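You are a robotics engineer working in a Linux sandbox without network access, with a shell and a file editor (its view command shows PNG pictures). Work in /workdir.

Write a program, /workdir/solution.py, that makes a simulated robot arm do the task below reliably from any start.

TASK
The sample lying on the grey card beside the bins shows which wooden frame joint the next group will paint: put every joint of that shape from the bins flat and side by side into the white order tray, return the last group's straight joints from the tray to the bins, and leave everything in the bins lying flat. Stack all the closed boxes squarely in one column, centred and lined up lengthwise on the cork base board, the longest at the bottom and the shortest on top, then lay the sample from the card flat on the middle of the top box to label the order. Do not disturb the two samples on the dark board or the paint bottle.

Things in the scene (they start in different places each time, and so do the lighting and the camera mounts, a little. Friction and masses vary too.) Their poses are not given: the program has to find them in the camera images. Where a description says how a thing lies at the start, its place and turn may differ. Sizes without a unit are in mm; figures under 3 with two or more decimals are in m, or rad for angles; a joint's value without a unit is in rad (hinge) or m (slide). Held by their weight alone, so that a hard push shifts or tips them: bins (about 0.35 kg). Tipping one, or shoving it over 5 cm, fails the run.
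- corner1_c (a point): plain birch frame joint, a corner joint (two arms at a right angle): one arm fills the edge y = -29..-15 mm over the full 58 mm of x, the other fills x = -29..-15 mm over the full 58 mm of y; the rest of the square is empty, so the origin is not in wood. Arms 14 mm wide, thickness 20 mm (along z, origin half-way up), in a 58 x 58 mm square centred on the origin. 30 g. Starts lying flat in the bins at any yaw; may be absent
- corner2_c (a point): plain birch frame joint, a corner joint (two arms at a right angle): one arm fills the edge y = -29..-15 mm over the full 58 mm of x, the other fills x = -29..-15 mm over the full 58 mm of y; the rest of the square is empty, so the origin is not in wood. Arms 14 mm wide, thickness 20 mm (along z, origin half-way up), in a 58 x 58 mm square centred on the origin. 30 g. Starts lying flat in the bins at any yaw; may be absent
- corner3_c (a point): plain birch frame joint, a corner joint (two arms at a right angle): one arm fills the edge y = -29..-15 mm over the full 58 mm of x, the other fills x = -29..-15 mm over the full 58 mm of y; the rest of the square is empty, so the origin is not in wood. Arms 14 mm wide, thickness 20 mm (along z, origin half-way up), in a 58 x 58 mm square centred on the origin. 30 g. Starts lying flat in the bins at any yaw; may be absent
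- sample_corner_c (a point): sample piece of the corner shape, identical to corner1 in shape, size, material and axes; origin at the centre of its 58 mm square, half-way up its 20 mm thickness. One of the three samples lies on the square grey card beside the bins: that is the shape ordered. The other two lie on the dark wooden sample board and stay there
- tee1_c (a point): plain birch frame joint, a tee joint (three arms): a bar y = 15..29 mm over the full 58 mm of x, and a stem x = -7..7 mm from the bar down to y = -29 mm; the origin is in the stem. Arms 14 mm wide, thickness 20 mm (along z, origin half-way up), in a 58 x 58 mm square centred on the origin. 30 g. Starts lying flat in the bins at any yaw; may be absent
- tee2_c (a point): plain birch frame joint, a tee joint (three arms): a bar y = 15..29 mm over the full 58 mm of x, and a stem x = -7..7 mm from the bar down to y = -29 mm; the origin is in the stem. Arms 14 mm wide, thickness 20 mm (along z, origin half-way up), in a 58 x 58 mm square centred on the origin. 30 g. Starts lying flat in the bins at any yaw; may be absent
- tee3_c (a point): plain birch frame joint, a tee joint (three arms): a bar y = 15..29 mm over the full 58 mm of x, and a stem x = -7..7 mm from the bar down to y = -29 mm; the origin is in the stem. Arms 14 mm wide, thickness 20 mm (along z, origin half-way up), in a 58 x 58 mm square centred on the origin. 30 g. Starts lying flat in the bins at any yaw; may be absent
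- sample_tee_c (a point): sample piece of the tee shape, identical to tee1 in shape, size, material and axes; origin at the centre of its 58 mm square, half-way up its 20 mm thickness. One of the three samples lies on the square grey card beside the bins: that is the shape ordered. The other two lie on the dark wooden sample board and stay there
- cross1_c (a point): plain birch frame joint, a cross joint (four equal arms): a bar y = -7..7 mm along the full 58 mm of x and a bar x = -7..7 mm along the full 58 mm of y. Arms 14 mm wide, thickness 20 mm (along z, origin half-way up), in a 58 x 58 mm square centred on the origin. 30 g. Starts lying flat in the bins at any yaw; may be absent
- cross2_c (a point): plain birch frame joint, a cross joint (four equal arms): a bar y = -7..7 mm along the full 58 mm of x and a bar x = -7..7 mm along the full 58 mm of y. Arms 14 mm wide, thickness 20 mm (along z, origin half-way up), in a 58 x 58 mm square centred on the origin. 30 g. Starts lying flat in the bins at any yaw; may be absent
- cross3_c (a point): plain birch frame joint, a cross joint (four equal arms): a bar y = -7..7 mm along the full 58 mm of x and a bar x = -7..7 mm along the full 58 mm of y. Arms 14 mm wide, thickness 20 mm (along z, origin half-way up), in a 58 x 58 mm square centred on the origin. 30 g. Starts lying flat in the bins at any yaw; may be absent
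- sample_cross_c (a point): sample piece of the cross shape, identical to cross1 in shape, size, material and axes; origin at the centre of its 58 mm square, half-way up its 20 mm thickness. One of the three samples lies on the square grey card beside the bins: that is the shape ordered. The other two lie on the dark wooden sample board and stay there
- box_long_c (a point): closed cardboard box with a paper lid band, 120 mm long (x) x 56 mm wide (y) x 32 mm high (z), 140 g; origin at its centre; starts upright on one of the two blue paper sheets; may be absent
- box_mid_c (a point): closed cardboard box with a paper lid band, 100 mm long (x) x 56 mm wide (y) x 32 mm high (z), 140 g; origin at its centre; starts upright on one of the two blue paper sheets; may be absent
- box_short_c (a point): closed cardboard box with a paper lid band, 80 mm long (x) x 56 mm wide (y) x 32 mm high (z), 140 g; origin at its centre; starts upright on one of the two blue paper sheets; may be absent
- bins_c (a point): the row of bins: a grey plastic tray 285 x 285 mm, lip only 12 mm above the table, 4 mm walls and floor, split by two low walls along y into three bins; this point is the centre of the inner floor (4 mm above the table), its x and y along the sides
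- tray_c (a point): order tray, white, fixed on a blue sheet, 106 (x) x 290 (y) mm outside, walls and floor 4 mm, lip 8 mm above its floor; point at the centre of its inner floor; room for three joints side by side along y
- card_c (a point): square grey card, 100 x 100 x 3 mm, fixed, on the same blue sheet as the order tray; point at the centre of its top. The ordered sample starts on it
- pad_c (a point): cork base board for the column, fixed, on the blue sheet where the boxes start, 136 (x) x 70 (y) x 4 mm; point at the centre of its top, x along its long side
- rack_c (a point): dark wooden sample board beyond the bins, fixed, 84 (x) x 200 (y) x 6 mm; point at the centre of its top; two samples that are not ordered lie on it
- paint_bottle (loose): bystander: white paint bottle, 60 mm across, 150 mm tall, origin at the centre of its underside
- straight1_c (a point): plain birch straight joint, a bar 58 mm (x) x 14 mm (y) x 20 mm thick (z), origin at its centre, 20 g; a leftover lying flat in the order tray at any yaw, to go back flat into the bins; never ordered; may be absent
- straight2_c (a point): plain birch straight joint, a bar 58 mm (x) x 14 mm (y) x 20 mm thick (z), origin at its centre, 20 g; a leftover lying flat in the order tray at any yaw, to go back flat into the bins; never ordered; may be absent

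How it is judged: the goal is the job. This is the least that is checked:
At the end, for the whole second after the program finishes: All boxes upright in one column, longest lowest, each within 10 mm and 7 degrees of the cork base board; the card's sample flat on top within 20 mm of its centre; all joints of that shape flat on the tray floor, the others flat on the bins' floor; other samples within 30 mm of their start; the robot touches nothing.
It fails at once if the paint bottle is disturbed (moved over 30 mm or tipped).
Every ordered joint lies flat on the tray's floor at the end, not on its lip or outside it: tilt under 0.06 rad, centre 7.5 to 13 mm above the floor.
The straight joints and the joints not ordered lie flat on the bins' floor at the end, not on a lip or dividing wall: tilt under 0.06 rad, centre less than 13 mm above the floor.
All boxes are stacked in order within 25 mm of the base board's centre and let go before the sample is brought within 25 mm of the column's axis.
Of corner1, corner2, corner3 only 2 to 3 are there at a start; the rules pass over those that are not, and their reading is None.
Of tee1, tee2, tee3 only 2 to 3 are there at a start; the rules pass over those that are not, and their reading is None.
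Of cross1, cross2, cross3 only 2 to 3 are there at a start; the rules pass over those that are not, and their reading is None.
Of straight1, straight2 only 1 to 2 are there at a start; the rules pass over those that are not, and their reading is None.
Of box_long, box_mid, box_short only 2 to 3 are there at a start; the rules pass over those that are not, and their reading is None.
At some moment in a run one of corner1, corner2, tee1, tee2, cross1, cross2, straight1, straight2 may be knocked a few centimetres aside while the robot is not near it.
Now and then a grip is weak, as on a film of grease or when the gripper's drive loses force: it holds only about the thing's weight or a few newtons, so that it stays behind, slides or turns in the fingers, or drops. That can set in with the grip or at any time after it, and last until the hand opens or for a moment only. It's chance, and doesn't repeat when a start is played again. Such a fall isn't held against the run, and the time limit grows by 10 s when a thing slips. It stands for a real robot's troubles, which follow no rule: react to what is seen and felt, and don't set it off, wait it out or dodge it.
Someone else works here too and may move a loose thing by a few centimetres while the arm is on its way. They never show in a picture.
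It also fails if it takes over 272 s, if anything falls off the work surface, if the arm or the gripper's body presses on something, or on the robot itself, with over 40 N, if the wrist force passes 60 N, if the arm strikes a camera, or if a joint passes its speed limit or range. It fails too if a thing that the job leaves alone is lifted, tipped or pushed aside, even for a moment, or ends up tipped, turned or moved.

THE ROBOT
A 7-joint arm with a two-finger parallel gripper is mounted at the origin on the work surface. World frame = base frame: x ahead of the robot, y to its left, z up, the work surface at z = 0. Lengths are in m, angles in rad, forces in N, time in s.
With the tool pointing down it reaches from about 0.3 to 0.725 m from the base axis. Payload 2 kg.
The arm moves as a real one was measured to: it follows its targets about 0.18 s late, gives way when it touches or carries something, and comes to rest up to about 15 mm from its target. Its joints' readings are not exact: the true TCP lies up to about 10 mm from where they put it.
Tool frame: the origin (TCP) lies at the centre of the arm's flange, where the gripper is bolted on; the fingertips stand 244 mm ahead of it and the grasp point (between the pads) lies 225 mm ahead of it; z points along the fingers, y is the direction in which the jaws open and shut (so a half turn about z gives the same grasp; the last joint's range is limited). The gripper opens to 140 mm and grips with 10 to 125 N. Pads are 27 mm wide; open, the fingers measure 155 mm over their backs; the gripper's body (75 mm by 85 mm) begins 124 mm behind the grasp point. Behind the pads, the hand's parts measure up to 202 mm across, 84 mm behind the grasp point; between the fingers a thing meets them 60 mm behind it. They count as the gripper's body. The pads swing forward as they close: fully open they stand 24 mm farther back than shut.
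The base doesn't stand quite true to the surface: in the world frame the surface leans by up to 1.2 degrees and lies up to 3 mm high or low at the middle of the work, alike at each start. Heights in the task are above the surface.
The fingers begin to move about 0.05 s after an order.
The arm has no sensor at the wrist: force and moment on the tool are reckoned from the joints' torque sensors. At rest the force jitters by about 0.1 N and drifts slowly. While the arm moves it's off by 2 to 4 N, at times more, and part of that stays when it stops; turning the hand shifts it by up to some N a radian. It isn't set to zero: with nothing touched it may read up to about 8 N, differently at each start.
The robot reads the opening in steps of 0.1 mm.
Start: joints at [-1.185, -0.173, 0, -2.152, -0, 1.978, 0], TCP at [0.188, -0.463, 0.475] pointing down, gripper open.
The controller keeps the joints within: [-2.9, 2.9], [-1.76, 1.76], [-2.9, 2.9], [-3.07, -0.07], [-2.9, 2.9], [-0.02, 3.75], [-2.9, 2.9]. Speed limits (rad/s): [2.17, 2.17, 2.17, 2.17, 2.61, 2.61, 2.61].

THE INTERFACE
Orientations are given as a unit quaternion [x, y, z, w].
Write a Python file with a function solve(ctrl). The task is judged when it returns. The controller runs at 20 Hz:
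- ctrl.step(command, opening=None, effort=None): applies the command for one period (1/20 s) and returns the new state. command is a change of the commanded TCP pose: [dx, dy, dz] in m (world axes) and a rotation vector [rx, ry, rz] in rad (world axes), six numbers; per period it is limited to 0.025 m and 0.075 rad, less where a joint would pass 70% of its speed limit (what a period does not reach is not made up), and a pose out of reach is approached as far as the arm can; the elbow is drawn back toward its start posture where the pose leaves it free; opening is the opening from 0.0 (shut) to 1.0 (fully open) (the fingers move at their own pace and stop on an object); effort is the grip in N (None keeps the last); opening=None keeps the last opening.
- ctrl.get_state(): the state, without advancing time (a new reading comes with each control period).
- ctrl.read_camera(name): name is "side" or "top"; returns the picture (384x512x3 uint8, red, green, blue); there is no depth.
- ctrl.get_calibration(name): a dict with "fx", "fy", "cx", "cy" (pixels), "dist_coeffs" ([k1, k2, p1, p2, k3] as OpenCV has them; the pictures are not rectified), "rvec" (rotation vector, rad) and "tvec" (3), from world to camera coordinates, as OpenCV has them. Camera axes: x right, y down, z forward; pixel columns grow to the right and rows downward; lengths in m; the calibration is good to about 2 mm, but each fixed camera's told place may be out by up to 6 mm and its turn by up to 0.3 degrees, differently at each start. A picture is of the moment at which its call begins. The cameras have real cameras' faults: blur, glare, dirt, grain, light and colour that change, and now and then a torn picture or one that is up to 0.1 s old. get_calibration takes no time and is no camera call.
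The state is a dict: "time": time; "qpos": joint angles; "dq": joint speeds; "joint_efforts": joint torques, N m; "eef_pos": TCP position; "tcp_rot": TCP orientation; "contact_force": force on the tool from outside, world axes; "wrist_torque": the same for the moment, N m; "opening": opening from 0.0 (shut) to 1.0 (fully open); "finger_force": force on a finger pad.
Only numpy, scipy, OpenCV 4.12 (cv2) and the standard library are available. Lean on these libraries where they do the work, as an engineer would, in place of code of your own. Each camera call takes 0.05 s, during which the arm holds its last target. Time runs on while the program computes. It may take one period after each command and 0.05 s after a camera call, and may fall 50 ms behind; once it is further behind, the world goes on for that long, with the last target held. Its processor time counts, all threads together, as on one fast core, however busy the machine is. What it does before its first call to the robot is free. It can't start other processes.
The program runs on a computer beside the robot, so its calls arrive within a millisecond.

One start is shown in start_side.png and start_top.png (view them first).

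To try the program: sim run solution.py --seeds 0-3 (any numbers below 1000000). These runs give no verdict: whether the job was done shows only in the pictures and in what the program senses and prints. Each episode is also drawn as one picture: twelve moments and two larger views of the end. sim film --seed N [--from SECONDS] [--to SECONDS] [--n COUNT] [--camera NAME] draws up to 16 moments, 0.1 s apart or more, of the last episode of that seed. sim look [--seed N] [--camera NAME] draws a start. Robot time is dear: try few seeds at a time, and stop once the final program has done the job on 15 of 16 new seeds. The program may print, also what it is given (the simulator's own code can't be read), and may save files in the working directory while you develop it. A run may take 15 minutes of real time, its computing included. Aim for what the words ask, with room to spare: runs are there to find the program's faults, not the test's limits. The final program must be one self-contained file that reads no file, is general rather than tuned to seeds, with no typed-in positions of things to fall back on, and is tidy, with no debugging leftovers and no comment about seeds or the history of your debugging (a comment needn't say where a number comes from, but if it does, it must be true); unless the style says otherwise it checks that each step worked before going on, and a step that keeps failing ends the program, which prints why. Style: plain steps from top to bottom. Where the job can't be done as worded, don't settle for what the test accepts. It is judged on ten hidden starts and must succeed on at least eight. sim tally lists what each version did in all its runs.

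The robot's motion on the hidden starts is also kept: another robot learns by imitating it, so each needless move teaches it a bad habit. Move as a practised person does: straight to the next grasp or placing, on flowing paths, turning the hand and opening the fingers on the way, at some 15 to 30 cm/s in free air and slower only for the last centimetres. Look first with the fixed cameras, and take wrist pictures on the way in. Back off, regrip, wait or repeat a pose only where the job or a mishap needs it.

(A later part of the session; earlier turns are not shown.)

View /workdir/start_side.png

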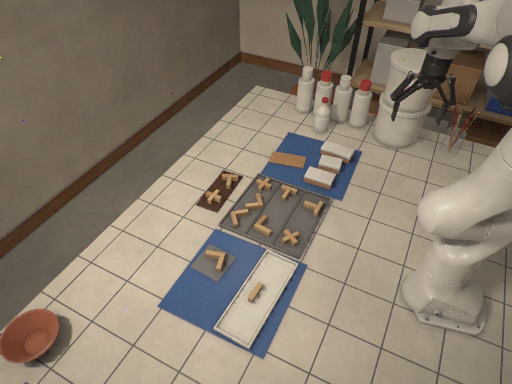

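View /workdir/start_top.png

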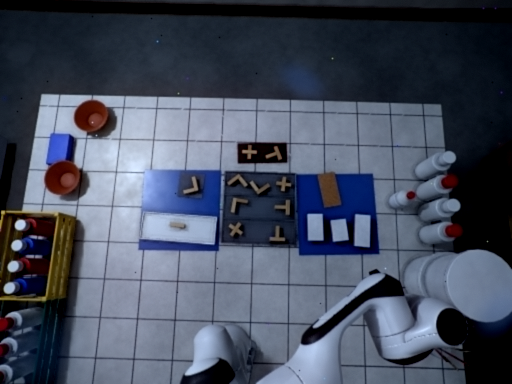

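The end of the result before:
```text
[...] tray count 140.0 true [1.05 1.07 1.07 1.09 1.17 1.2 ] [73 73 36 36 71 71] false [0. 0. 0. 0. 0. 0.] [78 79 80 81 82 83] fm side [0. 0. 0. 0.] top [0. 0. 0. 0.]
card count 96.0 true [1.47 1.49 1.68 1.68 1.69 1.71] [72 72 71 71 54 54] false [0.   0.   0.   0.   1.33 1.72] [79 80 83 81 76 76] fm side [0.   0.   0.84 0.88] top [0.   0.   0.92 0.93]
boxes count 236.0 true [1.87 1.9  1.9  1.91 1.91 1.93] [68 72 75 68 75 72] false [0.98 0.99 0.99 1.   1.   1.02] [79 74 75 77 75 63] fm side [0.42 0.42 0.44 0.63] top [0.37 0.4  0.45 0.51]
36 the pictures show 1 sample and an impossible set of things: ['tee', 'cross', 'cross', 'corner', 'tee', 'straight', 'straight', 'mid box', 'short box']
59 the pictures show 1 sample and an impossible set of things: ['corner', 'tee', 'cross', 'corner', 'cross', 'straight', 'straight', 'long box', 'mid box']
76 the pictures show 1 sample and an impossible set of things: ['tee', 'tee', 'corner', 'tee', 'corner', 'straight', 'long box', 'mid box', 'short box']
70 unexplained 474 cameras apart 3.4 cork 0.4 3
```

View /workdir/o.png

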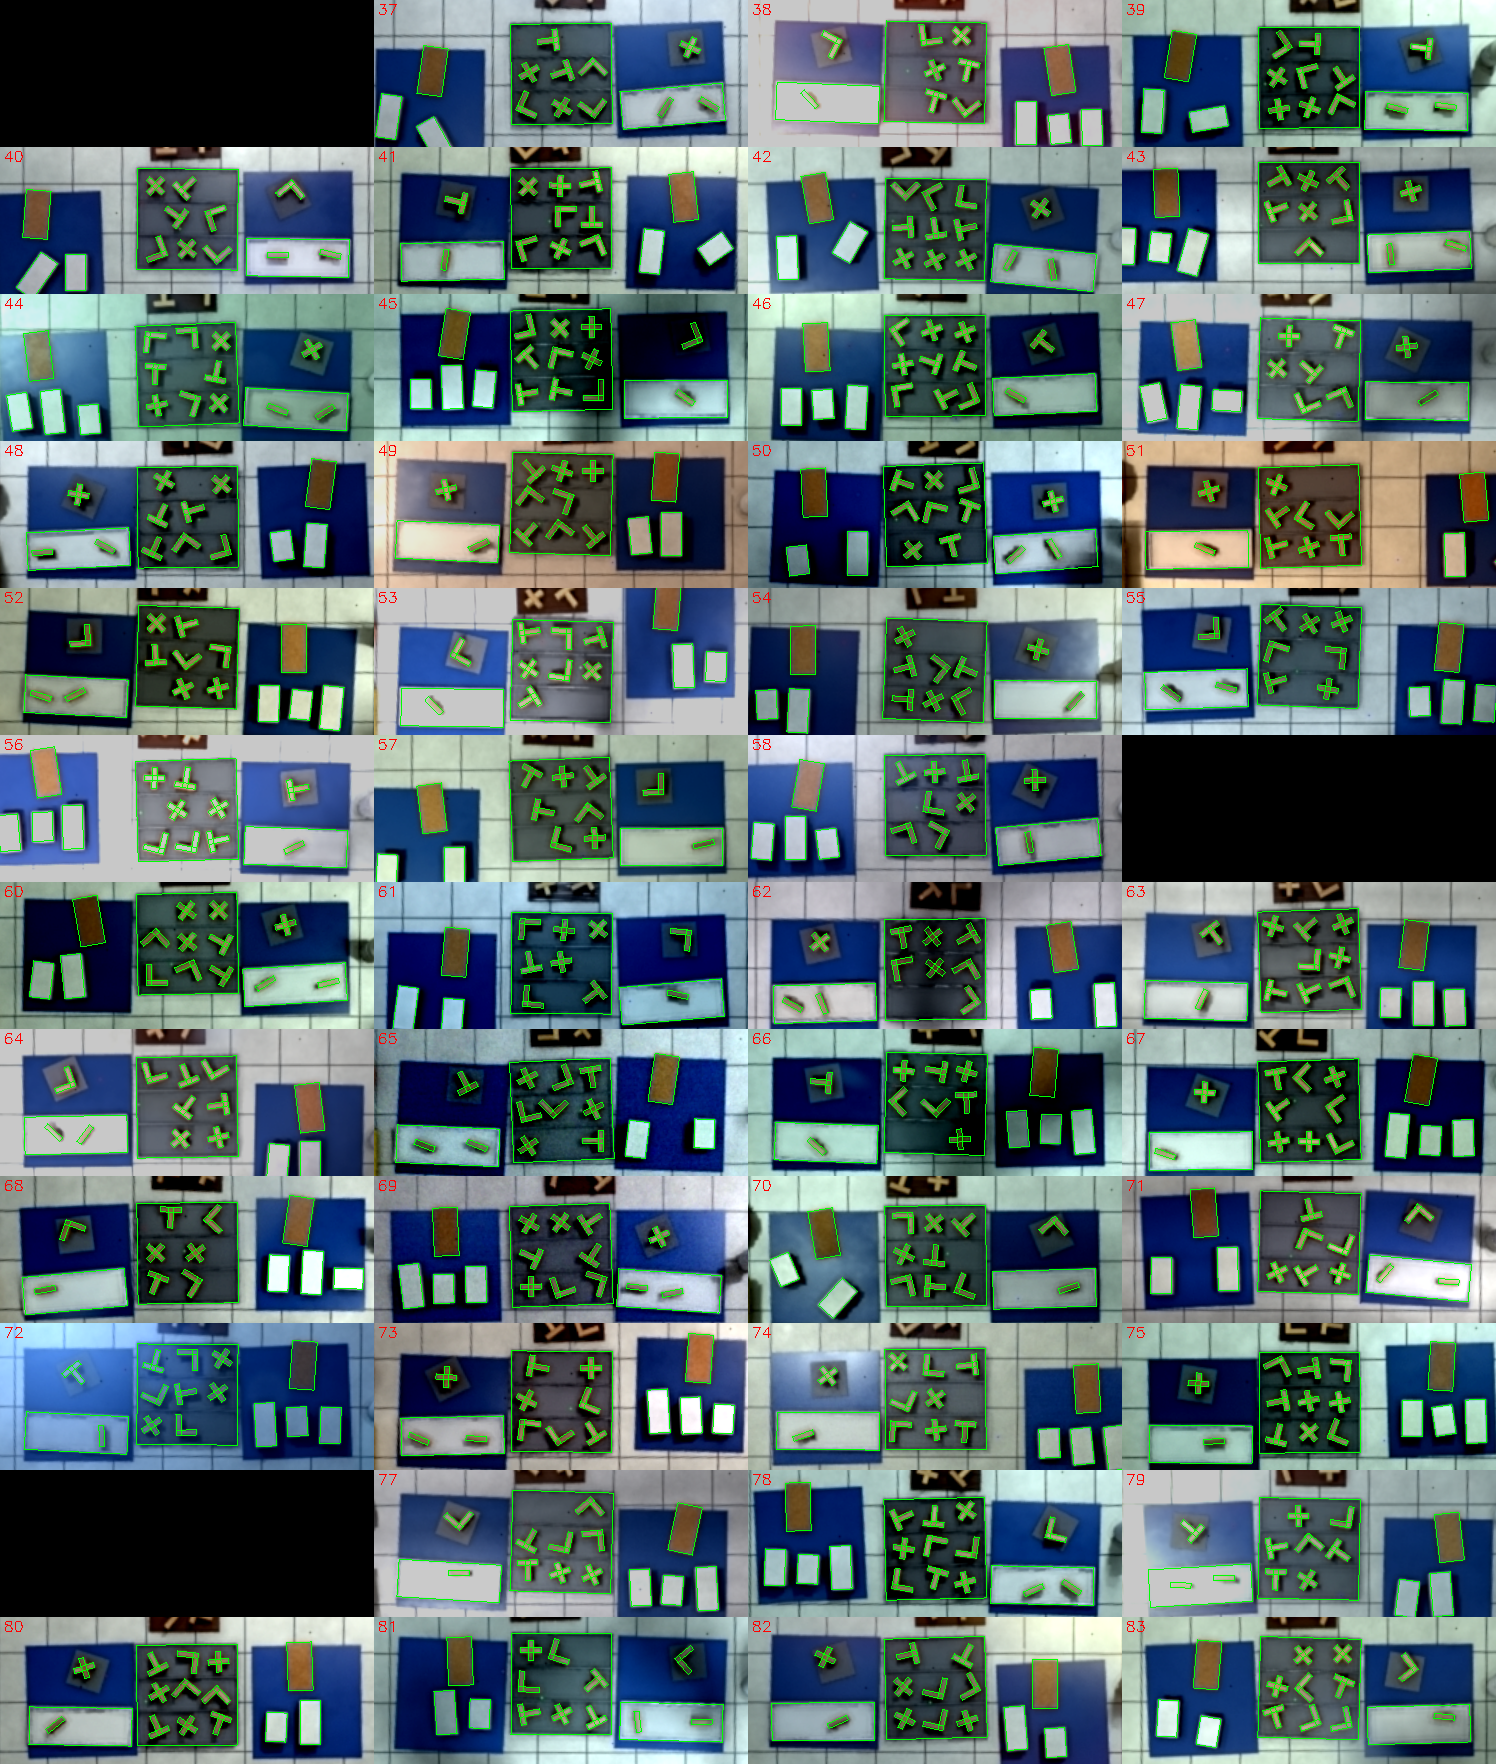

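```bash
cd /workdir && sed -n 1,760p solution.py
```

```bash
cd /workdir && cat b9.py b3.py sv.py probe.py; ls
```

```text
"""Sort the frame joints, stack the boxes and label the column.

All poses are in the surface frame: the world frame levelled so that the table is z = 0.
Things are modelled as blocks, found by template search in the two fixed cameras, and
refined by drawing the model into the pictures.  The fingertips are found in the side
camera in the same way, which ties the arm to the cameras.  The steps of the job are in
solve(), at the end of the file.
"""
import functools
import itertools
from collections import deque, namedtuple

import cv2
import numpy as np
from scipy.optimize import approx_fprime, least_squares
from scipy.spatial.transform import Rotation

cv2.setNumThreads(1)
MM = 0.001
PERIOD = 0.05

# Calibration of this robot and table, fitted to table touches and pictures of the fingers.
JOINT_OFFSETS = np.array([0.00326, 0.00423, -0.00111, -0.00892, 0.01671, 0.0046, 0.0])
LEVEL = Rotation.from_rotvec([0.00408, -0.00575, 0.0]).as_matrix()
ARM_SHIFT = np.array([0.00084, 0.00006, 0.00169])
CAMERA_SHIFT = np.array([0.0, 0.0, 0.0002])
SHEET = 3 * MM

# The arm's links as (a, d, alpha), and the gripper.
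LINKS = [(0, 0.333, 0), (0, 0, -np.pi / 2), (0, 0.316, np.pi / 2), (0.0825, 0, np.pi / 2),
         (-0.0825, 0.384, -np.pi / 2), (0, 0, np.pi / 2), (0.088, 0.107, np.pi / 2)]
TIP, STROKE, PAD_HALF, PAD_THICK = 0.244, 0.140, 13.5 * MM, 7.5 * MM

# Shapes as blocks (x0, x1, y0, y1, z0, z1) in mm.
SHAPES = {
    "corner": [(-29, 29, -29, -15, -10, 10), (-29, -15, -29, 29, -10, 10)],
    "tee": [(-29, 29, 15, 29, -10, 10), (-7, 7, -29, 29, -10, 10)],
    "cross": [(-29, 29, -7, 7, -10, 10), (-7, 7, -29, 29, -10, 10)],
    "straight": [(-29, 29, -7, 7, -10, 10)],
    "long box": [(-60, 60, -28, 28, -16, 16)],
    "mid box": [(-50, 50, -28, 28, -16, 16)],
    "short box": [(-40, 40, -28, 28, -16, 16)],
    "cork": [(-68, 68, -35, 35, -4, 0)],
    "tray": [(-53, 53, -145, 145, -4, 0)]
    + [(x - 2, x + 2, -145, 145, 0, 8) for x in (-51, 51)]
    + [(-53, 53, y - 2, y + 2, 0, 8) for y in (-143, 143)],
    "bins": [(-142.5, 142.5, -142.5, 142.5, -4, 0)]
    + [(x - 2, x + 2, -142.5, 142.5, 0, 8) for x in (-140.5, -46, 46, 140.5)]
    + [(-142.5, 142.5, y - 2, y + 2, 0, 8) for y in (-140.5, 140.5)],
}
# The free floor between the walls, as (x0, x1, y0, y1) in mm.
LANES = {"tray": [(-49, 49, -141, 141)],
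         "bins": [(x0, x1, -138.5, 138.5) for x0, x1 in ((-138.5, -48), (-44, 44), (48, 138.5))]}
ORDERABLE = ("corner", "tee", "cross")
JOINTS = ORDERABLE + ("straight",)
BOXES = ("long box", "mid box", "short box")
SYMMETRY = {"corner": 1, "tee": 1, "cross": 4, "straight": 2, **{box: 2 for box in BOXES}}
THICKNESS, BOX_HEIGHT, LID_BAND = 20 * MM, 32 * MM, 10 * MM
CARD_TOP, TRAY_PITCH, BOTTLE_CAP, BOTTLE_RADIUS = SHEET + 3 * MM, 85 * MM, 145 * MM, 30 * MM

# Grasps in a thing's frame: x, y (mm), direction of the jaws (degrees), width (mm), and a cost
# for the less secure ones.
GRASPS = {
    "corner": [(0, -16, 0, 58, 0.5), (-16, 0, 90, 58, 0.5), (4, -22, 90, 14, 0.5), (-22, 4, 0, 14, 0.5)],
    "tee": [(0, 0, 90, 58, 0), (0, -4, 0, 14, 1), (0, 17, 0, 58, 1)]
    + [grasp for s in (-1, 1) for grasp in ((6 * s, 0, 90, 58, 1.5), (25 * s, 22, 90, 14, 4))],
    "cross": [(0, 0, 0, 58, 0), (0, 0, 90, 58, 0)]
    + [grasp for s in (-1, 1) for grasp in ((0, 6 * s, 0, 58, 1.5), (6 * s, 0, 90, 58, 1.5),
                                            (25 * s, 0, 90, 14, 4), (0, 25 * s, 0, 14, 4))],
    "straight": [(0, 0, 90, 14, 0), (0, 0, 0, 58, 3)],
    **{box: [(0, 0, 90, 56, 0), (0, 0, 0, 2 * SHAPES[box][0][1], 6)] for box in BOXES},
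}
# How far the fingertips go below a thing's top, and how far they open beyond it, in mm, each with a cost.
DEPTHS = {"joint": [(16, 0), (10, 2.5), (6, 9)], "box": [(22, 0)]}
MARGINS = {"joint": [(10, 0), (7, 0.2), (4.5, 0.4)], "box": [(14, 0), (10, 0.2), (7, 0.4), (4.5, 0.6)]}

TRAVEL_SPEED, RISE_SPEED, SINK_SPEED, TOUCH_SPEED, FINGER_SPEED = 0.25, 0.17, 0.12, 0.055, 0.11
GRIP_FORCE, CONTACT_FORCE = 30.0, 6.0
HEADROOM = 28 * MM                  # left over whatever lies on the way
SLOW_LEG = 28 * MM                  # the last part of a descent, taken at TOUCH_SPEED
LET_GO = 6 * MM                     # how far each finger opens to let go
SQUEEZE = 1.5 * MM                  # the opening reads this much less than the width gripped
WALL_PLAY = 3.5 * MM                # how far a thing that touches a wall may seem to reach into it
MID_REACH = 0.53
FALLS_FLAT = 0.4                    # a thing let go at a lean of up to this rights itself
ON_EDGE = 0.9                       # a joint that leans more than this stands on edge
FEATURE_BLUR = 0.88                 # of the wood and carton maps, in pixels
GOOD_MATCH, POOR_MATCH = 0.66, 0.45
MOST_TRIES, TIME_LIMIT = 8, 262.0

QUARTER_ROLL = np.array([[1, 0, 0], [0, 0, -1], [0, 1, 0]])
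CORNER_PICK = np.array(list(itertools.product((0, 1), (2, 3), (4, 5))))
FACES = [[[0, 1, 3, 2], [4, 5, 7, 6]], [[0, 1, 5, 4], [2, 3, 7, 6]], [[0, 2, 6, 4], [1, 3, 7, 5]]]


class Failure(Exception):
    """A step that cannot be done."""


# ---------------------------------------------------------------- geometry

def turn(yaw):
    c, s = np.cos(yaw), np.sin(yaw)
    return np.array([[c, -s, 0], [s, c, 0], [0, 0, 1]])


def wrap(angle, period=2 * np.pi):
    return (angle + period / 2) % period - period / 2


def beyond(value, limit):
    return value - np.clip(value, -limit, limit)


def rectangle_distance(points, rectangles):
    """Signed distance from each plan point to each rectangle (x0, x1, y0, y1)."""
    p = points[..., None, :2]
    d = np.maximum(rectangles[:, [0, 2]] - p, p - rectangles[:, [1, 3]])
    return np.linalg.norm(np.maximum(d, 0), axis=-1) + np.minimum(d.max(-1), 0)


@functools.lru_cache
def outline(rectangles, step=5 * MM):
    """Points along the edges of plan rectangles, and their centres."""
    points = []
    for x0, x1, y0, y1 in rectangles:
        xs = np.linspace(x0, x1, int((x1 - x0) / step) + 2)
        ys = np.linspace(y0, y1, int((y1 - y0) / step) + 2)
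        points += [(x, y, 0) for x in xs for y in (y0, y1)] + [(x, y, 0) for y in ys for x in (x0, x1)]
        points.append(((x0 + x1) / 2, (y0 + y1) / 2, 0))
    return np.array(points)


class Thing:
    """A shape at a pose, with what is known about it."""

    def __init__(self, kind, pos, rot, blocks=None):
        self.kind, self.pos, self.rot = kind, np.array(pos, float), rot
        self.blocks = MM * np.array(SHAPES[kind], float) if blocks is None else blocks
        self.score = 0.0                           # how strongly the search proposed it
        self.usual = {"side": 0.9, "top": 0.9}     # how well it last matched in each camera
        self.checked = True                        # seen at this pose since it was last handled
        self.misses = 0                            # pictures in a row that did not show it there
        self.tries = 0                             # times the hand has gone for it
        self.failed_holds = []                     # the grasps with which the fingers did not get it
        self.may_have_rolled = False               # a straight joint on its side looks just like a flat one

    def at(self, pos, rot):
        return Thing(self.kind, pos, rot, self.blocks)

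    def seen(self, match):
        self.usual.update({name: max(value, 0.75) for name, value in match.items()})
        self.checked, self.misses = True, 0

    def shortfall(self, match):
        """How much worse than usual a match is, in the camera where it is nearest to that."""
        return min((self.usual[name] - value for name, value in match.items()), default=1.0)

    @property
    def lost(self):
        return self.misses > 1

    def corners(self):
        return self.blocks[:, CORNER_PICK] @ self.rot.T + self.pos

    def rim(self):
        return outline(tuple(map(tuple, self.blocks[:, :4]))) @ self.rot.T + self.pos

    def local(self, points):
        return (points - self.pos) @ self.rot

    @property
    def yaw(self):
        if abs(self.rot[2, 0]) < 0.7:
            return np.arctan2(self.rot[1, 0], self.rot[0, 0])
        return np.arctan2(-self.rot[0, 1], self.rot[1, 1])

    @property
    def tilt(self):
        return np.arccos(min(abs(self.rot[2, 2]), 1))

    @property
    def top(self):
        return self.corners()[..., 2].max()

    @property
    def bottom(self):
        return self.corners()[..., 2].min()

    def distance(self, points, first_block=0):
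        """Signed distance in plan from points to this thing."""
        frame = turn(self.yaw)
        c = (self.corners()[first_block:] - self.pos) @ frame
        plan = np.stack([c[..., 0].min(1), c[..., 0].max(1), c[..., 1].min(1), c[..., 1].max(1)], 1)
        return rectangle_distance((points - self.pos) @ frame, plan).min(-1)

    def room(self, points):
        """How far a set of points stays inside one lane of this container."""
        inside = -rectangle_distance(self.local(points), MM * np.array(LANES[self.kind]))
        return inside.min(-2).max(-1)


def link_frames(q):
    """The frames of the seven links in the surface frame, from the joint readings."""
    frame = np.eye(4)
    frame[:3, :3], frame[:3, 3] = LEVEL, ARM_SHIFT
    frames = []
    for (a, d, alpha), angle in zip(LINKS, q + JOINT_OFFSETS):
        ca, sa, c, s = np.cos(alpha), np.sin(alpha), np.cos(angle), np.sin(angle)
        frame = frame @ [[c, -s, 0, a], [s * ca, c * ca, -sa, -sa * d], [s * sa, c * sa, ca, ca * d], [0, 0, 0, 1]]
        frames.append(frame)
    return np.array(frames)


def pad_retreat(gap):
    """How far the pads stand back from their shut position at this opening."""
    return 0.1 * (0.9988 - np.sqrt(1 - (gap / 0.2 - 0.049) ** 2))


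def hand_half_width(gap):
    return 0.063 + 0.272 * gap


def finger_hulls(flange, gap):
    """Corner points of the two pads and of the linkages behind them."""
    tip, y = TIP - pad_retreat(gap), gap / 2
    pad = [(y + dy, tip - dz) for dy in (0, PAD_THICK) for dz in (0, 0.06)]
    linkage = [(y, tip - 0.03), (y + 0.014, tip - 0.03), (y + 0.028, tip - 0.058),
               (hand_half_width(gap), 0.135), (hand_half_width(gap), 0.11), (0, 0.09), (0, 0.14)]

    def both(profile, half):
        points = [[(x, side * y, z) for x in (-half, half) for y, z in profile] for side in (-1, 1)]
        return np.array(points) @ flange[:3, :3].T + flange[:3, 3]
    return both(pad, PAD_HALF), both(linkage, 0.019)


# ---------------------------------------------------------------- cameras

class Grid:
    """A raster on the table; columns run along x and rows along y."""

    def __init__(self, centre, half, res):
        self.res, self.origin = res, np.asarray(centre[:2]) - half
        self.size = tuple(int(n) for n in np.round(np.full(2, 2 / res) * half) + 1)

    def pixel(self, points):
        return (points[..., :2] - self.origin) / self.res

    def point(self, pixels, z):
        xy = self.origin + np.asarray(pixels) * self.res
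        return np.concatenate([xy, np.full(xy.shape[:-1] + (1,), z)], -1)


WORK_AREA = Grid((0.55, -0.04), (0.39, 0.66), 3 * MM)


class Camera:
    def __init__(self, name, told):
        self.name, self.dist = name, np.asarray(told["dist_coeffs"], float)
        self.matrix = np.array([[told["fx"], 0, told["cx"]], [0, told["fy"], told["cy"]], [0, 0, 1]])
        rot = Rotation.from_rotvec(told["rvec"]).as_matrix() @ LEVEL.T
        self.set_pose(rot, told["tvec"] - rot @ CAMERA_SHIFT)
        self.blur = 0.6 if name == "side" else 1.0
        table = np.stack(np.meshgrid(np.linspace(0.25, 0.85, 25), np.linspace(-0.5, 0.35, 35), [0]), -1)
        self.table_pixels = np.clip(self.project(table.reshape(-1, 3)), 0, [511, 383]).astype(int)

    def set_pose(self, rot, shift):
        self.rot, self.shift, self.centre = rot, shift, -rot.T @ shift

    def project(self, points):
        p = points @ self.rot.T + self.shift
        x, y = p[..., 0] / p[..., 2], p[..., 1] / p[..., 2]
        k1, k2, p1, p2, k3 = self.dist
        r2 = np.minimum(x * x + y * y, 1.0)
        gain = 1 + r2 * (k1 + r2 * (k2 + r2 * k3)) + 2 * (p1 * y + p2 * x)
        return np.stack([x * gain + p2 * r2, y * gain + p1 * r2], -1) * self.matrix[[0, 1], [0, 1]] + self.matrix[:2, 2]

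    def onto_plane(self, points, z):
        """Slide points along their lines of sight to the height z."""
        ray = points - self.centre
        return self.centre + ray * ((z - self.centre[2]) / ray[..., 2:])

    def locate(self, pixel, z):
        """The point at height z that is seen at this pixel."""
        x, y = cv2.undistortPoints(np.array([[pixel]], float), self.matrix, self.dist)[0, 0]
        return self.onto_plane(self.centre + self.rot.T @ [x, y, 1], z)

    def rectify(self, image, grid, z):
        """The image as seen from straight above on the plane at height z."""
        plane = np.c_[self.rot[:, :2] * grid.res, self.rot @ [*grid.origin, z] + self.shift]
        maps = cv2.initUndistortRectifyMap(self.matrix, self.dist, np.linalg.inv(plane), np.eye(3),
                                           grid.size, cv2.CV_32FC1)
        return cv2.remap(image, *maps, cv2.INTER_LINEAR)


def fill(canvas, point_sets, colour):
    for points in point_sets:
        hull = cv2.convexHull(np.round(points * 16).astype(np.int32))
        cv2.fillConvexPoly(canvas, hull, colour, cv2.LINE_8, 4)
    return canvas


def grow(mask, pixels):
    disc = cv2.getStructuringElement(cv2.MORPH_ELLIPSE, (2 * pixels + 1,) * 2)
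    return cv2.dilate(mask.astype(np.uint8), disc)


def soften(canvas, size, blur):
    shares = cv2.resize(canvas, size, interpolation=cv2.INTER_AREA).astype(np.float32) / 255
    return cv2.GaussianBlur(shares, (0, 0), blur)


def draw(camera, thing, origin, size, fine=4):
    """The share of each pixel of a window covered by a thing's sides, its tops, and its floor or lid band."""
    uv = (camera.project(thing.corners()) - origin + 0.5) * fine - 0.5
    canvas = np.zeros((size[1] * fine, size[0] * fine, 3), np.uint8)
    axis = np.abs(thing.rot[2]).argmax()
    upper = FACES[axis][int(thing.rot[2, axis] > 0)]
    if thing.kind in LANES:
        fill(canvas, uv[:1], (255, 0, 0))
        fill(canvas, uv[:1, upper], (0, 0, 255))
        uv = uv[1:]
    fill(canvas, uv, (255, 0, 0))
    if thing.kind in BOXES:
        lid = uv.copy()
        lid[:, ::2] += (1 - LID_BAND / BOX_HEIGHT) * (uv[:, 1::2] - uv[:, ::2])
        fill(canvas, lid, (0, 0, 255))
    fill(canvas, uv[:, upper], (0, 255, 0))
    return soften(canvas, size, camera.blur if thing.kind in LANES else FEATURE_BLUR)


class View:
    """One picture, as feature maps that depend little on the light."""

    def __init__(self, camera, picture, hidden):
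        self.camera, self.rgb, self.free = camera, picture.astype(np.float32), (hidden == 0).astype(np.float32)
        u, v = camera.table_pixels.T
        table = self.rgb[v, u]
        table = table[table.sum(1) >= np.median(table.sum(1))]
        self.balanced = self.rgb / np.median(table, 0)
< truncated lines 341-490 >
...patches = [patch for patch in (Patch(view, thing, others) for view in views) if patch.seen > 0.3]
        if not patches:
            break
        weights = [np.sqrt(patch.seen / (1.03 - patch.match(thing))) for patch in patches]
        fit = least_squares(residual, np.zeros(6 if free else 3), lambda c: approx_fprime(c, residual, 0.8),
                            x_scale=3.0, max_nfev=5, ftol=0.01)
        thing = moved(fit.x)
        if np.abs(fit.x).max() < 2:
            break
    return thing, {patch.camera.name: patch.match(thing) for patch in patches}


def quality(match):
    return np.mean(list(match.values())) if match else 0.0


def best_fit(fits):
    return max(fits, key=lambda fit: quality(fit[1]))


def search(views, kinds, grid, floor, known, within=None):
    """Correlate upright poses over a grid.  Returns, for each kind, maps of the best score and its yaw."""
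    joints = kinds[0] in JOINTS
    stamp = Grid((0, 0), grid.res * np.ceil((0.054 if joints else 0.084) / grid.res), grid.res)
    centre = grid.point((np.array(grid.size) - 1) / 2, floor + MM * SHAPES[kinds[0]][0][5])
    span = (int((0.06 if joints else 0.11) / grid.res) | 1,) * 2
    evidence, sight = [], 0
    for view in views:
        camera = view.camera
        taken = np.zeros(view.free.shape, np.uint8)
        for other in known:
            fill(taken, camera.project(other.corners()), 1)
        feature = np.maximum(view.wood, -0.035) if joints else view.solid
        layers = np.dstack([feature, view.free * (1 - grow(taken, 1)), view.free])
        feature, use, free = cv2.split(camera.rectify(layers, grid, centre[2]))
        use = np.float32(use > 0.9)
        if within is not None:
            use *= fill(np.zeros_like(use), grid.pixel(camera.onto_plane(within.corners(), centre[2])), 1)
        # The top camera can wash out the colour of the wood, so it has less say where both see.
        say = 2.0 if joints and camera.name == "side" else 1.0
        share = cv2.blur(use, span) + 1e-3
        feature = use * (feature - cv2.blur(use * feature, span) / share)
        noise = 0.03 if joints else 0.015
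        evidence.append((camera, say * feature / np.sqrt(cv2.blur(feature ** 2, span) / share + noise ** 2)))
        sight = sight + say * cv2.blur(free, span)
    scores = {}
    for kind in kinds:
        best, best_yaw = np.zeros(grid.size[::-1], np.float32), np.zeros(grid.size[::-1])
        for yaw in np.radians(np.arange(0, 360 / SYMMETRY[kind], 12 if joints else 10)):
            corners = Thing(kind, centre, turn(yaw)).corners()
            score = np.zeros_like(best)
            for camera, votes in evidence:
                seen = camera.onto_plane(corners, centre[2]) - centre
                shape = fill(np.zeros(stamp.size, np.uint8), stamp.pixel(seen), 1)
                rim = grow(shape, 3) - shape
                if not joints:
                    shape = shape - cv2.erode(shape, np.ones((9, 9)))
                size = np.sqrt(shape.sum() * grid.res ** 2 / 1.5e-3)
                template = np.float32(size * (shape / shape.sum() - rim / rim.sum()))
                score += cv2.filter2D(votes, -1, template, borderType=cv2.BORDER_CONSTANT)
            best_yaw[score > best] = yaw
            best = np.maximum(best, score)
        scores[kind] = (best / np.maximum(sight, 1), best_yaw)
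    return scores


def proposals(views, kinds, grid, floor, known, allowed, within=None, least=0.7):
    """Upright things at the peaks of the search whose centres are allowed, best first."""
    found = []
    for kind, (score, yaw) in search(views, kinds, grid, floor, known, within).items():
        for row, column in np.argwhere((score == cv2.dilate(score, np.ones((7, 7)))) & (score > least)):
            thing = Thing(kind, grid.point((column, row), floor + MM * SHAPES[kind][0][5]), turn(yaw[row, column]))
            thing.score = score[row, column]
            found.append(thing)
    return [thing for thing in sorted(found, key=lambda t: -t.score)[:150] if allowed(thing.pos)]


def gap_between(a, b):
    """The distance in plan between two things; negative if they overlap."""
    if np.linalg.norm(a.pos - b.pos) > 0.2:
        return 0.06
    return min(b.distance(a.rim()).min(), a.distance(b.rim()).min())


def find_all(views, kinds, grid, floor, known, allowed, most, within=None):
    """Find up to `most` things that do not overlap, each as the kind that fits the pictures best."""
    waiting, rivals = proposals(views, kinds, grid, floor, known, allowed, within), []
    while waiting and len(rivals) < most and (not rivals or waiting[0].score > 0.55 * rivals[0][0].score):
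        first = waiting[0]
        group = [t for t in waiting if np.linalg.norm(t.pos - first.pos) < 0.025 and t.score > 0.85 * first.score]
        rivals.append(group[:3])
        waiting = [t for t in waiting if t not in group and gap_between(t, first) > -3 * MM]
    found = []
    for group in rivals:
        others = known + found + [g[0] for g in rivals[rivals.index(group) + 1:]] + ([within] if within else [])
        thing, match = best_fit(refine(views, rough, others, 1) for rough in group)
        if match and max(match.values()) > 0.72:
            thing.seen(match)
            found.append(thing)
    return found


def find_container(kind, floor, edges, allowed):
    """The pose at which a container's rim best follows the maps of its near, far, right and left edges."""
    nx, ny = (int(round(MM * half / WORK_AREA.res)) for half in SHAPES[kind][0][1:4:2])
    middle, best = (np.array(WORK_AREA.size) - 1) / 2, (-np.inf,)
    for degrees in range(-12, 13, 2):
        warp = cv2.getRotationMatrix2D(tuple(middle), degrees, 1)
        near, far, right, left, where = (cv2.warpAffine(np.float32(m), warp, WORK_AREA.size) for m in (*edges, allowed))
        near, far = (np.roll(cv2.blur(m, (1, 2 * ny + 1)), n, 1) for m, n in ((near, nx), (far, -nx)))
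        right, left = (np.roll(cv2.blur(m, (2 * nx + 1, 1)), n, 0) for m, n in ((right, ny), (left, -ny)))
        _, value, _, pixel = cv2.minMaxLoc(near + far + np.minimum(near, far) + right + left, np.uint8(where > 0.5))
        if value > best[0]:
            best = (value, cv2.invertAffineTransform(warp) @ [*pixel, 1], np.radians(degrees))
    return Thing(kind, WORK_AREA.point(best[1], floor), turn(best[2]))


def blobs(mask, least_area, z):
    """The patches of a mask of the work area as flat rectangles, largest first."""
    found = []
    for contour in cv2.findContours(np.uint8(mask), cv2.RETR_EXTERNAL, cv2.CHAIN_APPROX_SIMPLE)[0]:
        centre, (length, width), degrees = cv2.minAreaRect(contour)
        if length < width:
            length, width, degrees = width, length, degrees + 90
        x, y = (np.array([length, width]) + 1) * WORK_AREA.res / 2
        if 4 * x * y > least_area:
            block = np.array([[-x, x, -y, y, -z, 0]])
            found.append(Thing("flat", WORK_AREA.point(centre, z), turn(np.radians(degrees)), block))
    return sorted(found, key=lambda t: -t.blocks[0, 1] * t.blocks[0, 3])


def find_furniture(views):
    """The two sheets, the cork board, the bins and the tray."""
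    side, top = (cv2.split(v.camera.rectify(np.dstack([v.warmth, v.light, v.free, v.blueness]), WORK_AREA, 6 * MM))
                 for v in views)
    weight = 0.55 * (side[2] > 0.99)

    def blend(from_side, from_top, low=0):
        return np.float32(weight * np.clip(from_side, low, 1) + (1 - weight) * np.clip(from_top, low, 1))

    def change(image, axis):
        return np.roll(image, -1, axis) + np.roll(image, -2, axis) - np.roll(image, 1, axis) - np.roll(image, 2, axis)

    blue = blend(side[0] / np.percentile(side[0][::3, ::3], 10), top[3] / np.percentile(top[3][::3, ::3], 90))
    paper = cv2.morphologyEx(np.uint8(blue > 0.6), cv2.MORPH_OPEN, np.ones((3, 3)))
    sheets = blobs(cv2.morphologyEx(paper, cv2.MORPH_CLOSE, np.ones((1, 45))), 0.03, SHEET)[:2]
    warm = cv2.morphologyEx(np.uint8(blend(side[0] / 0.2, top[0] / 0.3) > 0.33), cv2.MORPH_OPEN, np.ones((11, 11)))
    boards = [b for b in blobs(warm, 0.006, SHEET + 4 * MM) if any(s.distance(b.pos) < 0 for s in sheets)]
    if len(sheets) < 2 or not boards:
        raise Failure("the blue sheets and the cork board are not all in sight")
    board = min(boards, key=lambda b: np.abs(b.blocks[0, :4] - MM * np.array(SHAPES["cork"][0][:4])).sum())
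    box_sheet, tray_sheet = sorted(sheets, key=lambda s: s.distance(board.pos))

    shades = [np.log(cv2.morphologyEx(maps[1], cv2.MORPH_CLOSE, np.ones((5, 5))) + 0.05) for maps in (side, top)]
    brighter_x, brighter_y = (blend(*(np.tanh(change(s, axis) / 0.3) for s in shades), low=-1) for axis in (1, 0))
    bluer_y = change(blue, 0) / 2
    x, y, _ = np.moveaxis(WORK_AREA.point(np.stack(np.meshgrid(*map(np.arange, WORK_AREA.size)), -1), 0), 2, 0)
    right, left = sorted(sheet.pos[1] for sheet in sheets)
    edges = (-brighter_x, brighter_x, np.maximum(-brighter_y, -bluer_y), np.maximum(brighter_y, bluer_y))
    bins = find_container("bins", 4 * MM, edges, (y > right + 0.24) & (y < left - 0.24))
    edges = (brighter_x, -brighter_x, np.maximum(-bluer_y, 0), np.maximum(bluer_y, 0))
    on_sheet = (np.abs(x - tray_sheet.pos[0]) < 0.15) & (np.abs(y - tray_sheet.pos[1]) < 0.025)
    tray = find_container("tray", SHEET + 4 * MM, edges, on_sheet)
    return box_sheet, tray_sheet, Thing("cork", board.pos, board.rot), bins, tray


def find_bottles(view, bins):
    """Where there may be a paint bottle, by its red cap; the dark board by the bins looks red too."""
    red, green, blue = cv2.split(view.camera.rectify(view.balanced, WORK_AREA, BOTTLE_CAP))
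    reddish = np.uint8((red > 1.3 * green + 0.08) & (green < 1.3 * blue + 0.06))
    caps = blobs(cv2.morphologyEx(reddish, cv2.MORPH_OPEN, np.ones((3, 3))), 1e-4, BOTTLE_CAP)
    return [cap.pos for cap in caps if cap.blocks[0, 1] < 0.025 and bins.distance(cap.pos) > 0.2]


def find_fingertips(view, backdrop, flange, gap):
    """How far the fingertips in a side picture are, in plan, from where `flange` puts them; None if unclear."""
    camera, (pads, links) = view.camera, finger_hulls(flange, gap)
    tip = flange[:3, 3] + (TIP - pad_retreat(gap)) * flange[:3, 2]
    origin = np.round(camera.project(tip)) - 40
    fine = fill(np.zeros((320, 320), np.uint8), (camera.project(pads) - origin + 0.5) * 4 - 0.5, 255)
    shape = soften(fine, (80, 80), camera.blur)
    above = fill(np.zeros((80, 80), np.uint8), camera.project(links) - origin, 1)
    rows, columns = np.nonzero(grow(shape > 0.5, 2) > grow(above, 1))
    if len(rows) < 40:
        return None
    finger, shift = shape[rows, columns][None, :, None], np.zeros(2)
    for step in (1.0, 0.2):
        shifts = shift + step * np.array(list(itertools.product(range(-4, 5), repeat=2)))
        pixels = np.float32(origin + np.c_[columns, rows] + shifts[:, None])
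        now, before = (cv2.remap(image, pixels, None, cv2.INTER_LINEAR) for image in (view.rgb, backdrop))
        known, before = before[..., 3:] > 0.99, before[..., :3]

        def dot(a, b):
            return (known * a * b).sum(1, dtype=float)
        # In each colour: now = dark * finger + gain * ground, against now = gain * before.
        ground = (1 - finger) * before
        ff, fg, gg = dot(finger, finger), dot(finger, ground), dot(ground, ground)
        fn, gn = dot(finger, now), dot(ground, now)
        dark, gain = (gg * fn - fg * gn) / (ff * gg - fg ** 2 + 1), (ff * gn - fg * fn) / (ff * gg - fg ** 2 + 1)
        left = (dot(now, now) - dark * fn - gain * gn).sum(1)
        without = (dot(now, now) - dot(before, now) ** 2 / (dot(before, before) + 1)).sum(1)
        darker = dark.sum(1) < 0.85 * (gain * before.mean(1)).sum(1)
        plausible = darker & (gain.mean(1) > 0.55) & (known.mean((1, 2)) > 0.6)
        score = plausible * (1 - left / (without + 1))
        shift = shifts[score.argmax()]
    if score.max() < 0.75:
        return None
    return (camera.locate(camera.project(tip) + shift, tip[2]) - tip)[:2]


# ---------------------------------------------------------------- the arm

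def hand_rotation(yaw, tilt):
    """Fingers down, turned by yaw and tilted about the jaws' axis."""
    c, s = np.cos(tilt), np.sin(tilt)
    return turn(yaw) @ np.array([[c, 0, s], [0, -1, 0], [s, 0, -c]])


def hand_angles(rot):
    return np.arctan2(rot[0, 1], -rot[1, 1]), np.arctan2(rot[2, 0], -rot[2, 2])


class Arm:
    """Leads the fingertips along a route of poses (x, y, z, yaw, tilt), rounding its corners.

    A lead point runs along the route at constant speeds; a moving average of it is the
    reference.  The command leads the reference by what friction will hold the arm back, and
    gentle feedback on the joint readings takes out the rest.
    """
    SMOOTHING = np.convolve(np.ones(6), np.ones(5)) / 30
    LAG, GAIN, INTEGRAL_GAIN = 0.21, 0.45, 1.0
    MOST_ERROR = np.array([0.03] * 3 + [0.15] * 3)
    TURN_SPEED, WRIST_SPEED, TILT_SPEED = 1.0, 1.35, 0.6
    # Stiffness of the joints and of the tool, and joint friction, fitted to recorded motion.
    JOINT_SPRING, TOOL_SPRING = np.diag([41, 26, 42, 22, 38, 23, 10]), np.diag([390] * 3 + [15] * 3)
    FRICTION = np.array([0.62, 1.08, 0.4, 1.15, 1.05, 0.44, 0.53])

    def __init__(self, ctrl):
        self.ctrl, self.sightings, self.hand_eye = ctrl, [], np.zeros((3, 2))
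        self.forces, self.past = deque(maxlen=12), deque(maxlen=10)
        self.order, self.load, self.lost_at = (None, None), None, None
        self.read(ctrl.get_state())
        self.lead = np.r_[self.pos, hand_angles(self.rot)]
        self.start_afresh()

    def start_afresh(self):
        """Let the arm come to rest, and take its readings for the pose last sent."""
        for _ in range(30):
            if self.speed > 0.01:
                self.read(self.ctrl.step(np.zeros(6), *self.order))
        self.sent = self.state["eef_pos"], Rotation.from_quat(self.state["tcp_rot"])
        self.trim, self.sliding, self.astray = np.zeros(6), np.zeros(7), False
        self.halt()
        self.follow([(self.lead, RISE_SPEED)])

    def read(self, state):
        self.state, self.gap, self.frames = state, state["opening"] * STROKE, link_frames(state["qpos"])
        self.rot = self.frames[6, :3, :3]
        tip = self.frames[6, :3, 3] + TIP * self.rot[:, 2]
        self.offset = np.r_[np.r_[1, tip[0] - 0.5, tip[1]] @ self.hand_eye, 0]
        self.frames[:, :3, 3] += self.offset
        self.pos = tip + self.offset

    def learn(self, tip, offset):
        """Refit the offset between the arm and the cameras, a plane over the table, to one more sighting."""
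        if np.linalg.norm(offset) > 12 * MM:
            return
        self.sightings.append((1, tip[0] - 0.5, tip[1], *offset))
        places, offsets = np.hsplit(np.array(self.sightings), [3])
        prior = np.diag((1.2 * MM / np.array([2.5 * MM, 0.003, 0.003])) ** 2)
        expected = np.median(np.r_[offsets, [[0, 0]]], 0)
```

```text
from rp import *
import sv
from multiprocessing import Pool
def run(k):
    c=sv.C(k,0)
    try: sc=Scene(c,Arm(c))
    except Failure as f: print(k,f);return np.zeros((147,374,3),np.uint8)
    v=sc.still_views();g=Grid((.53,sc.bins.pos[1]),(.205,.522),.0028);w=v[1] if np.percentile(v[1].rgb,50)<235 else v[0]
    im=w.camera.rectify(w.rgb,g,.02);im=np.uint8(np.clip(im*200/np.percentile(im,90),0,255)).copy()
    for t in sc.loose+[sc.cork,sc.bins,sc.tray]:
        q=g.pixel(w.camera.onto_plane(t.corners(),.02))
        for b in q[:1] if t.kind in LANES else q: cv2.polylines(im,[np.round(b[FACES[2][1]]*16).astype(np.int32)],True,(0,255,0),1,8,4)
    im=np.ascontiguousarray(im.transpose(1,0,2)[::-1,::-1]);cv2.putText(im,str(k),(3,14),0,.5,(255,0,0))
    # wood that no known thing explains
    s=v[0];known=np.zeros((384,512),np.uint8)
    for t in sc.loose: fill(known,s.camera.project(t.corners()),1)
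    area=np.zeros_like(known)
    for t in(sc.bins,sc.tray): fill(area,s.camera.project(t.corners()[:1]),1)
    left=((s.wood>.07)&(grow(known,1)==0)&(area>0)&(s.free>0)).sum()
    sep=max(displacement(a[0],b[0]) for t in sc.loose+[sc.cork] for a,b in[[refine([x],t,sc.scenery(t) if t is not sc.cork else sc.boxes+sc.fixed[:2]) for x in v]] if t.kind!='cork')
    co=[refine([x],sc.cork,sc.boxes+sc.fixed[:2])[0] for x in v]
    if left>25 or sep>.007 or np.linalg.norm(co[0].pos-co[1].pos)>.004 or not any(b[1]<-.4 for b in sc.bottles): print(k,'unexplained',left,'cameras apart %.1f'%(sep*1e3),'cork %.1f'%(1e3*np.linalg.norm(co[0].pos-co[1].pos)),len(sc.bottles))
    return im[:147,:374]
if __name__=='__main__':
    with Pool(4) as p: o=p.map(run,range(36,84))
    sheet(o,n=4)
from rp import *
import sv
from multiprocessing import Pool
old=S.find_all
def run(a):
    k,o=a;out=[]
    def fa(views,kinds,grid,floor,known,allowed,most,within=None):
        found=old(views,kinds,grid,floor,known,allowed,most,within)
        S.PEAK=.4
        pr=proposals(views,kinds,grid,floor,known,allowed,within)
        true=[max([p.score for p in pr if p.kind==t.kind and np.linalg.norm(p.pos-t.pos)<.012],default=0) for t in found]
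        false=[p for p in pr if all(gap_between(p,t)>-.003 for t in found)]
        m=refine(views,false[0],known+found+([within] if within else []),1)[1] if false else {}
        out.append([len(found),min(true,default=0),false[0].score if false else 0,m.get('side',0),m.get('top',0)]);S.PEAK=.7
        return found
    S.find_all=fa;c=sv.C(k,o)
    try: Scene(c,Arm(c))
    except Failure as f: print(k,f)
    return out
if __name__=='__main__':
    with Pool(4) as p: o=np.array(p.map(run,[(k,o) for o in(0,3) for k in range(36,84)]))
    for i,n in enumerate(('bins','tray','card','boxes')):
        a=o[:,i];print(n,'count',a[:,0].sum(),'true',np.sort(a[:,1])[:6],np.argsort(a[:,1])[:6]%48+36,'false',np.sort(a[:,2])[-6:],np.argsort(a[:,2])[-6:]%48+36,'fm side',np.sort(a[:,3])[-4:],'top',np.sort(a[:,4])[-4:])
"""Survey on the recorded probes."""
import pickle,sys,time,importlib,numpy as np
from multiprocessing import Pool
np.set_printoptions(precision=2,suppress=True,linewidth=200)
class C:
    def __init__(s,k,o): s.cal,s.ims,s.st=pickle.load(open(f'd/p{k}.pkl','rb'));s.i={'side':o,'top':o}
    def get_state(s): return s.st
    def get_calibration(s,n): return s.cal[n]
    def read_camera(s,n): s.i[n]+=1;return s.ims[n][(s.i[n]-1)%6]
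def run(a):
    mod,k,o=a;S=importlib.import_module(mod);c=C(k,o);t=time.process_time()
    try: sc=S.Scene(c,S.Arm(c))
    except S.Failure as f: return str(f)
    return [(t.kind,t.pos,t.yaw,dict(t.usual)) for t in sc.loose+[sc.cork,sc.bins,sc.tray]],sc.bottles,time.process_time()-t
if __name__=='__main__':
    import solution as S
    with Pool(4) as p:
        A=p.map(run,[('sol_v5',k,0) for k in range(36)]);B=p.map(run,[('solution',k,0) for k in range(36)]);B2=p.map(run,[('solution',k,3) for k in range(36)])
    for name,X,Y in(('old-new',A,B),('new-new2',B,B2)):
        d={}
        for k,(a,b) in enumerate(zip(X,Y)):
            if isinstance(a,str) or isinstance(b,str): print(k,a if isinstance(a,str) else b);continue
            if len(a[0])!=len(b[0]): print(k,'count',len(a[0]),len(b[0]))
            for t in a[0]:
                u=min(b[0],key=lambda u:np.linalg.norm(u[1]-t[1])+(u[0]!=t[0]))
                if u[0]!=t[0]: print(k,'kind',t[0],u[0])
                d.setdefault(t[0],[]).append([np.linalg.norm(u[1]-t[1])*1e3,abs(np.degrees(S.wrap(u[2]-t[2],2*np.pi/S.SYMMETRY.get(t[0],2)))),u[3]['side'],u[3]['top']])
        print(name,'time',np.max([b[2] for b in Y if not isinstance(b,str)]))
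        for k,v in d.items(): v=np.array(v);print('  %-10s'%k,len(v),'mean',v.mean(0),'max',v[:,:2].max(0),'min',v[:,2:].min(0))
import numpy as np, cv2, pickle, time, os
def solve(ctrl):
    s=ctrl.get_state()
    cal={n:ctrl.get_calibration(n) for n in('side','top')}
    ims={n:[] for n in cal}
    for i in range(6):
        for n in cal: ims[n].append(ctrl.read_camera(n))
    k=len([f for f in os.listdir('d') if f.startswith('p')])
    pickle.dump((cal,ims,s),open('d/p%d.pkl'%k,'wb'))
a1.py
a2.py
a3.py
a4.py
a5.py
a6.py
a7.py
a8.py
a9.py
b1.py
b2.py
b3.py
b4.py
b5.py
b6.py
b7.py
b8.py
b9.py
calib.py
d
dev.py
dyn.npy
dyn0.npy
dyn1.npy
e
e1.py
e10.py
e11.py
e12.py
e13.py
e14.py
e15.py
e16.py
e2.py
e3.py
e4.py
e5.py
e6.py
e7.py
e8.py
e9.py
ed.py
exp1.py
exp2.py
f0.pkl
f1.pkl
ffit.py
fin.py
fing.py
fsim.py
g.png
g0.png
g1.png
go.sh
ident.py
inject.json
keep.png
kin.py
last.txt
o.png
o0.png
o1.png
o2.png
o3.png
p1.py
pics
pl.png
plot.py
probe.py
r
ren.py
rp.py
sol_settle.py
sol_v5.py
solution.py
start_side.png
start_top.png
sv.py
t1.py
t2.py
t3.py
t4.py
tiles.py
tune.py
v.py
v2.py
v3.py
v4.py
x_edge.py
x_edge2.py
```

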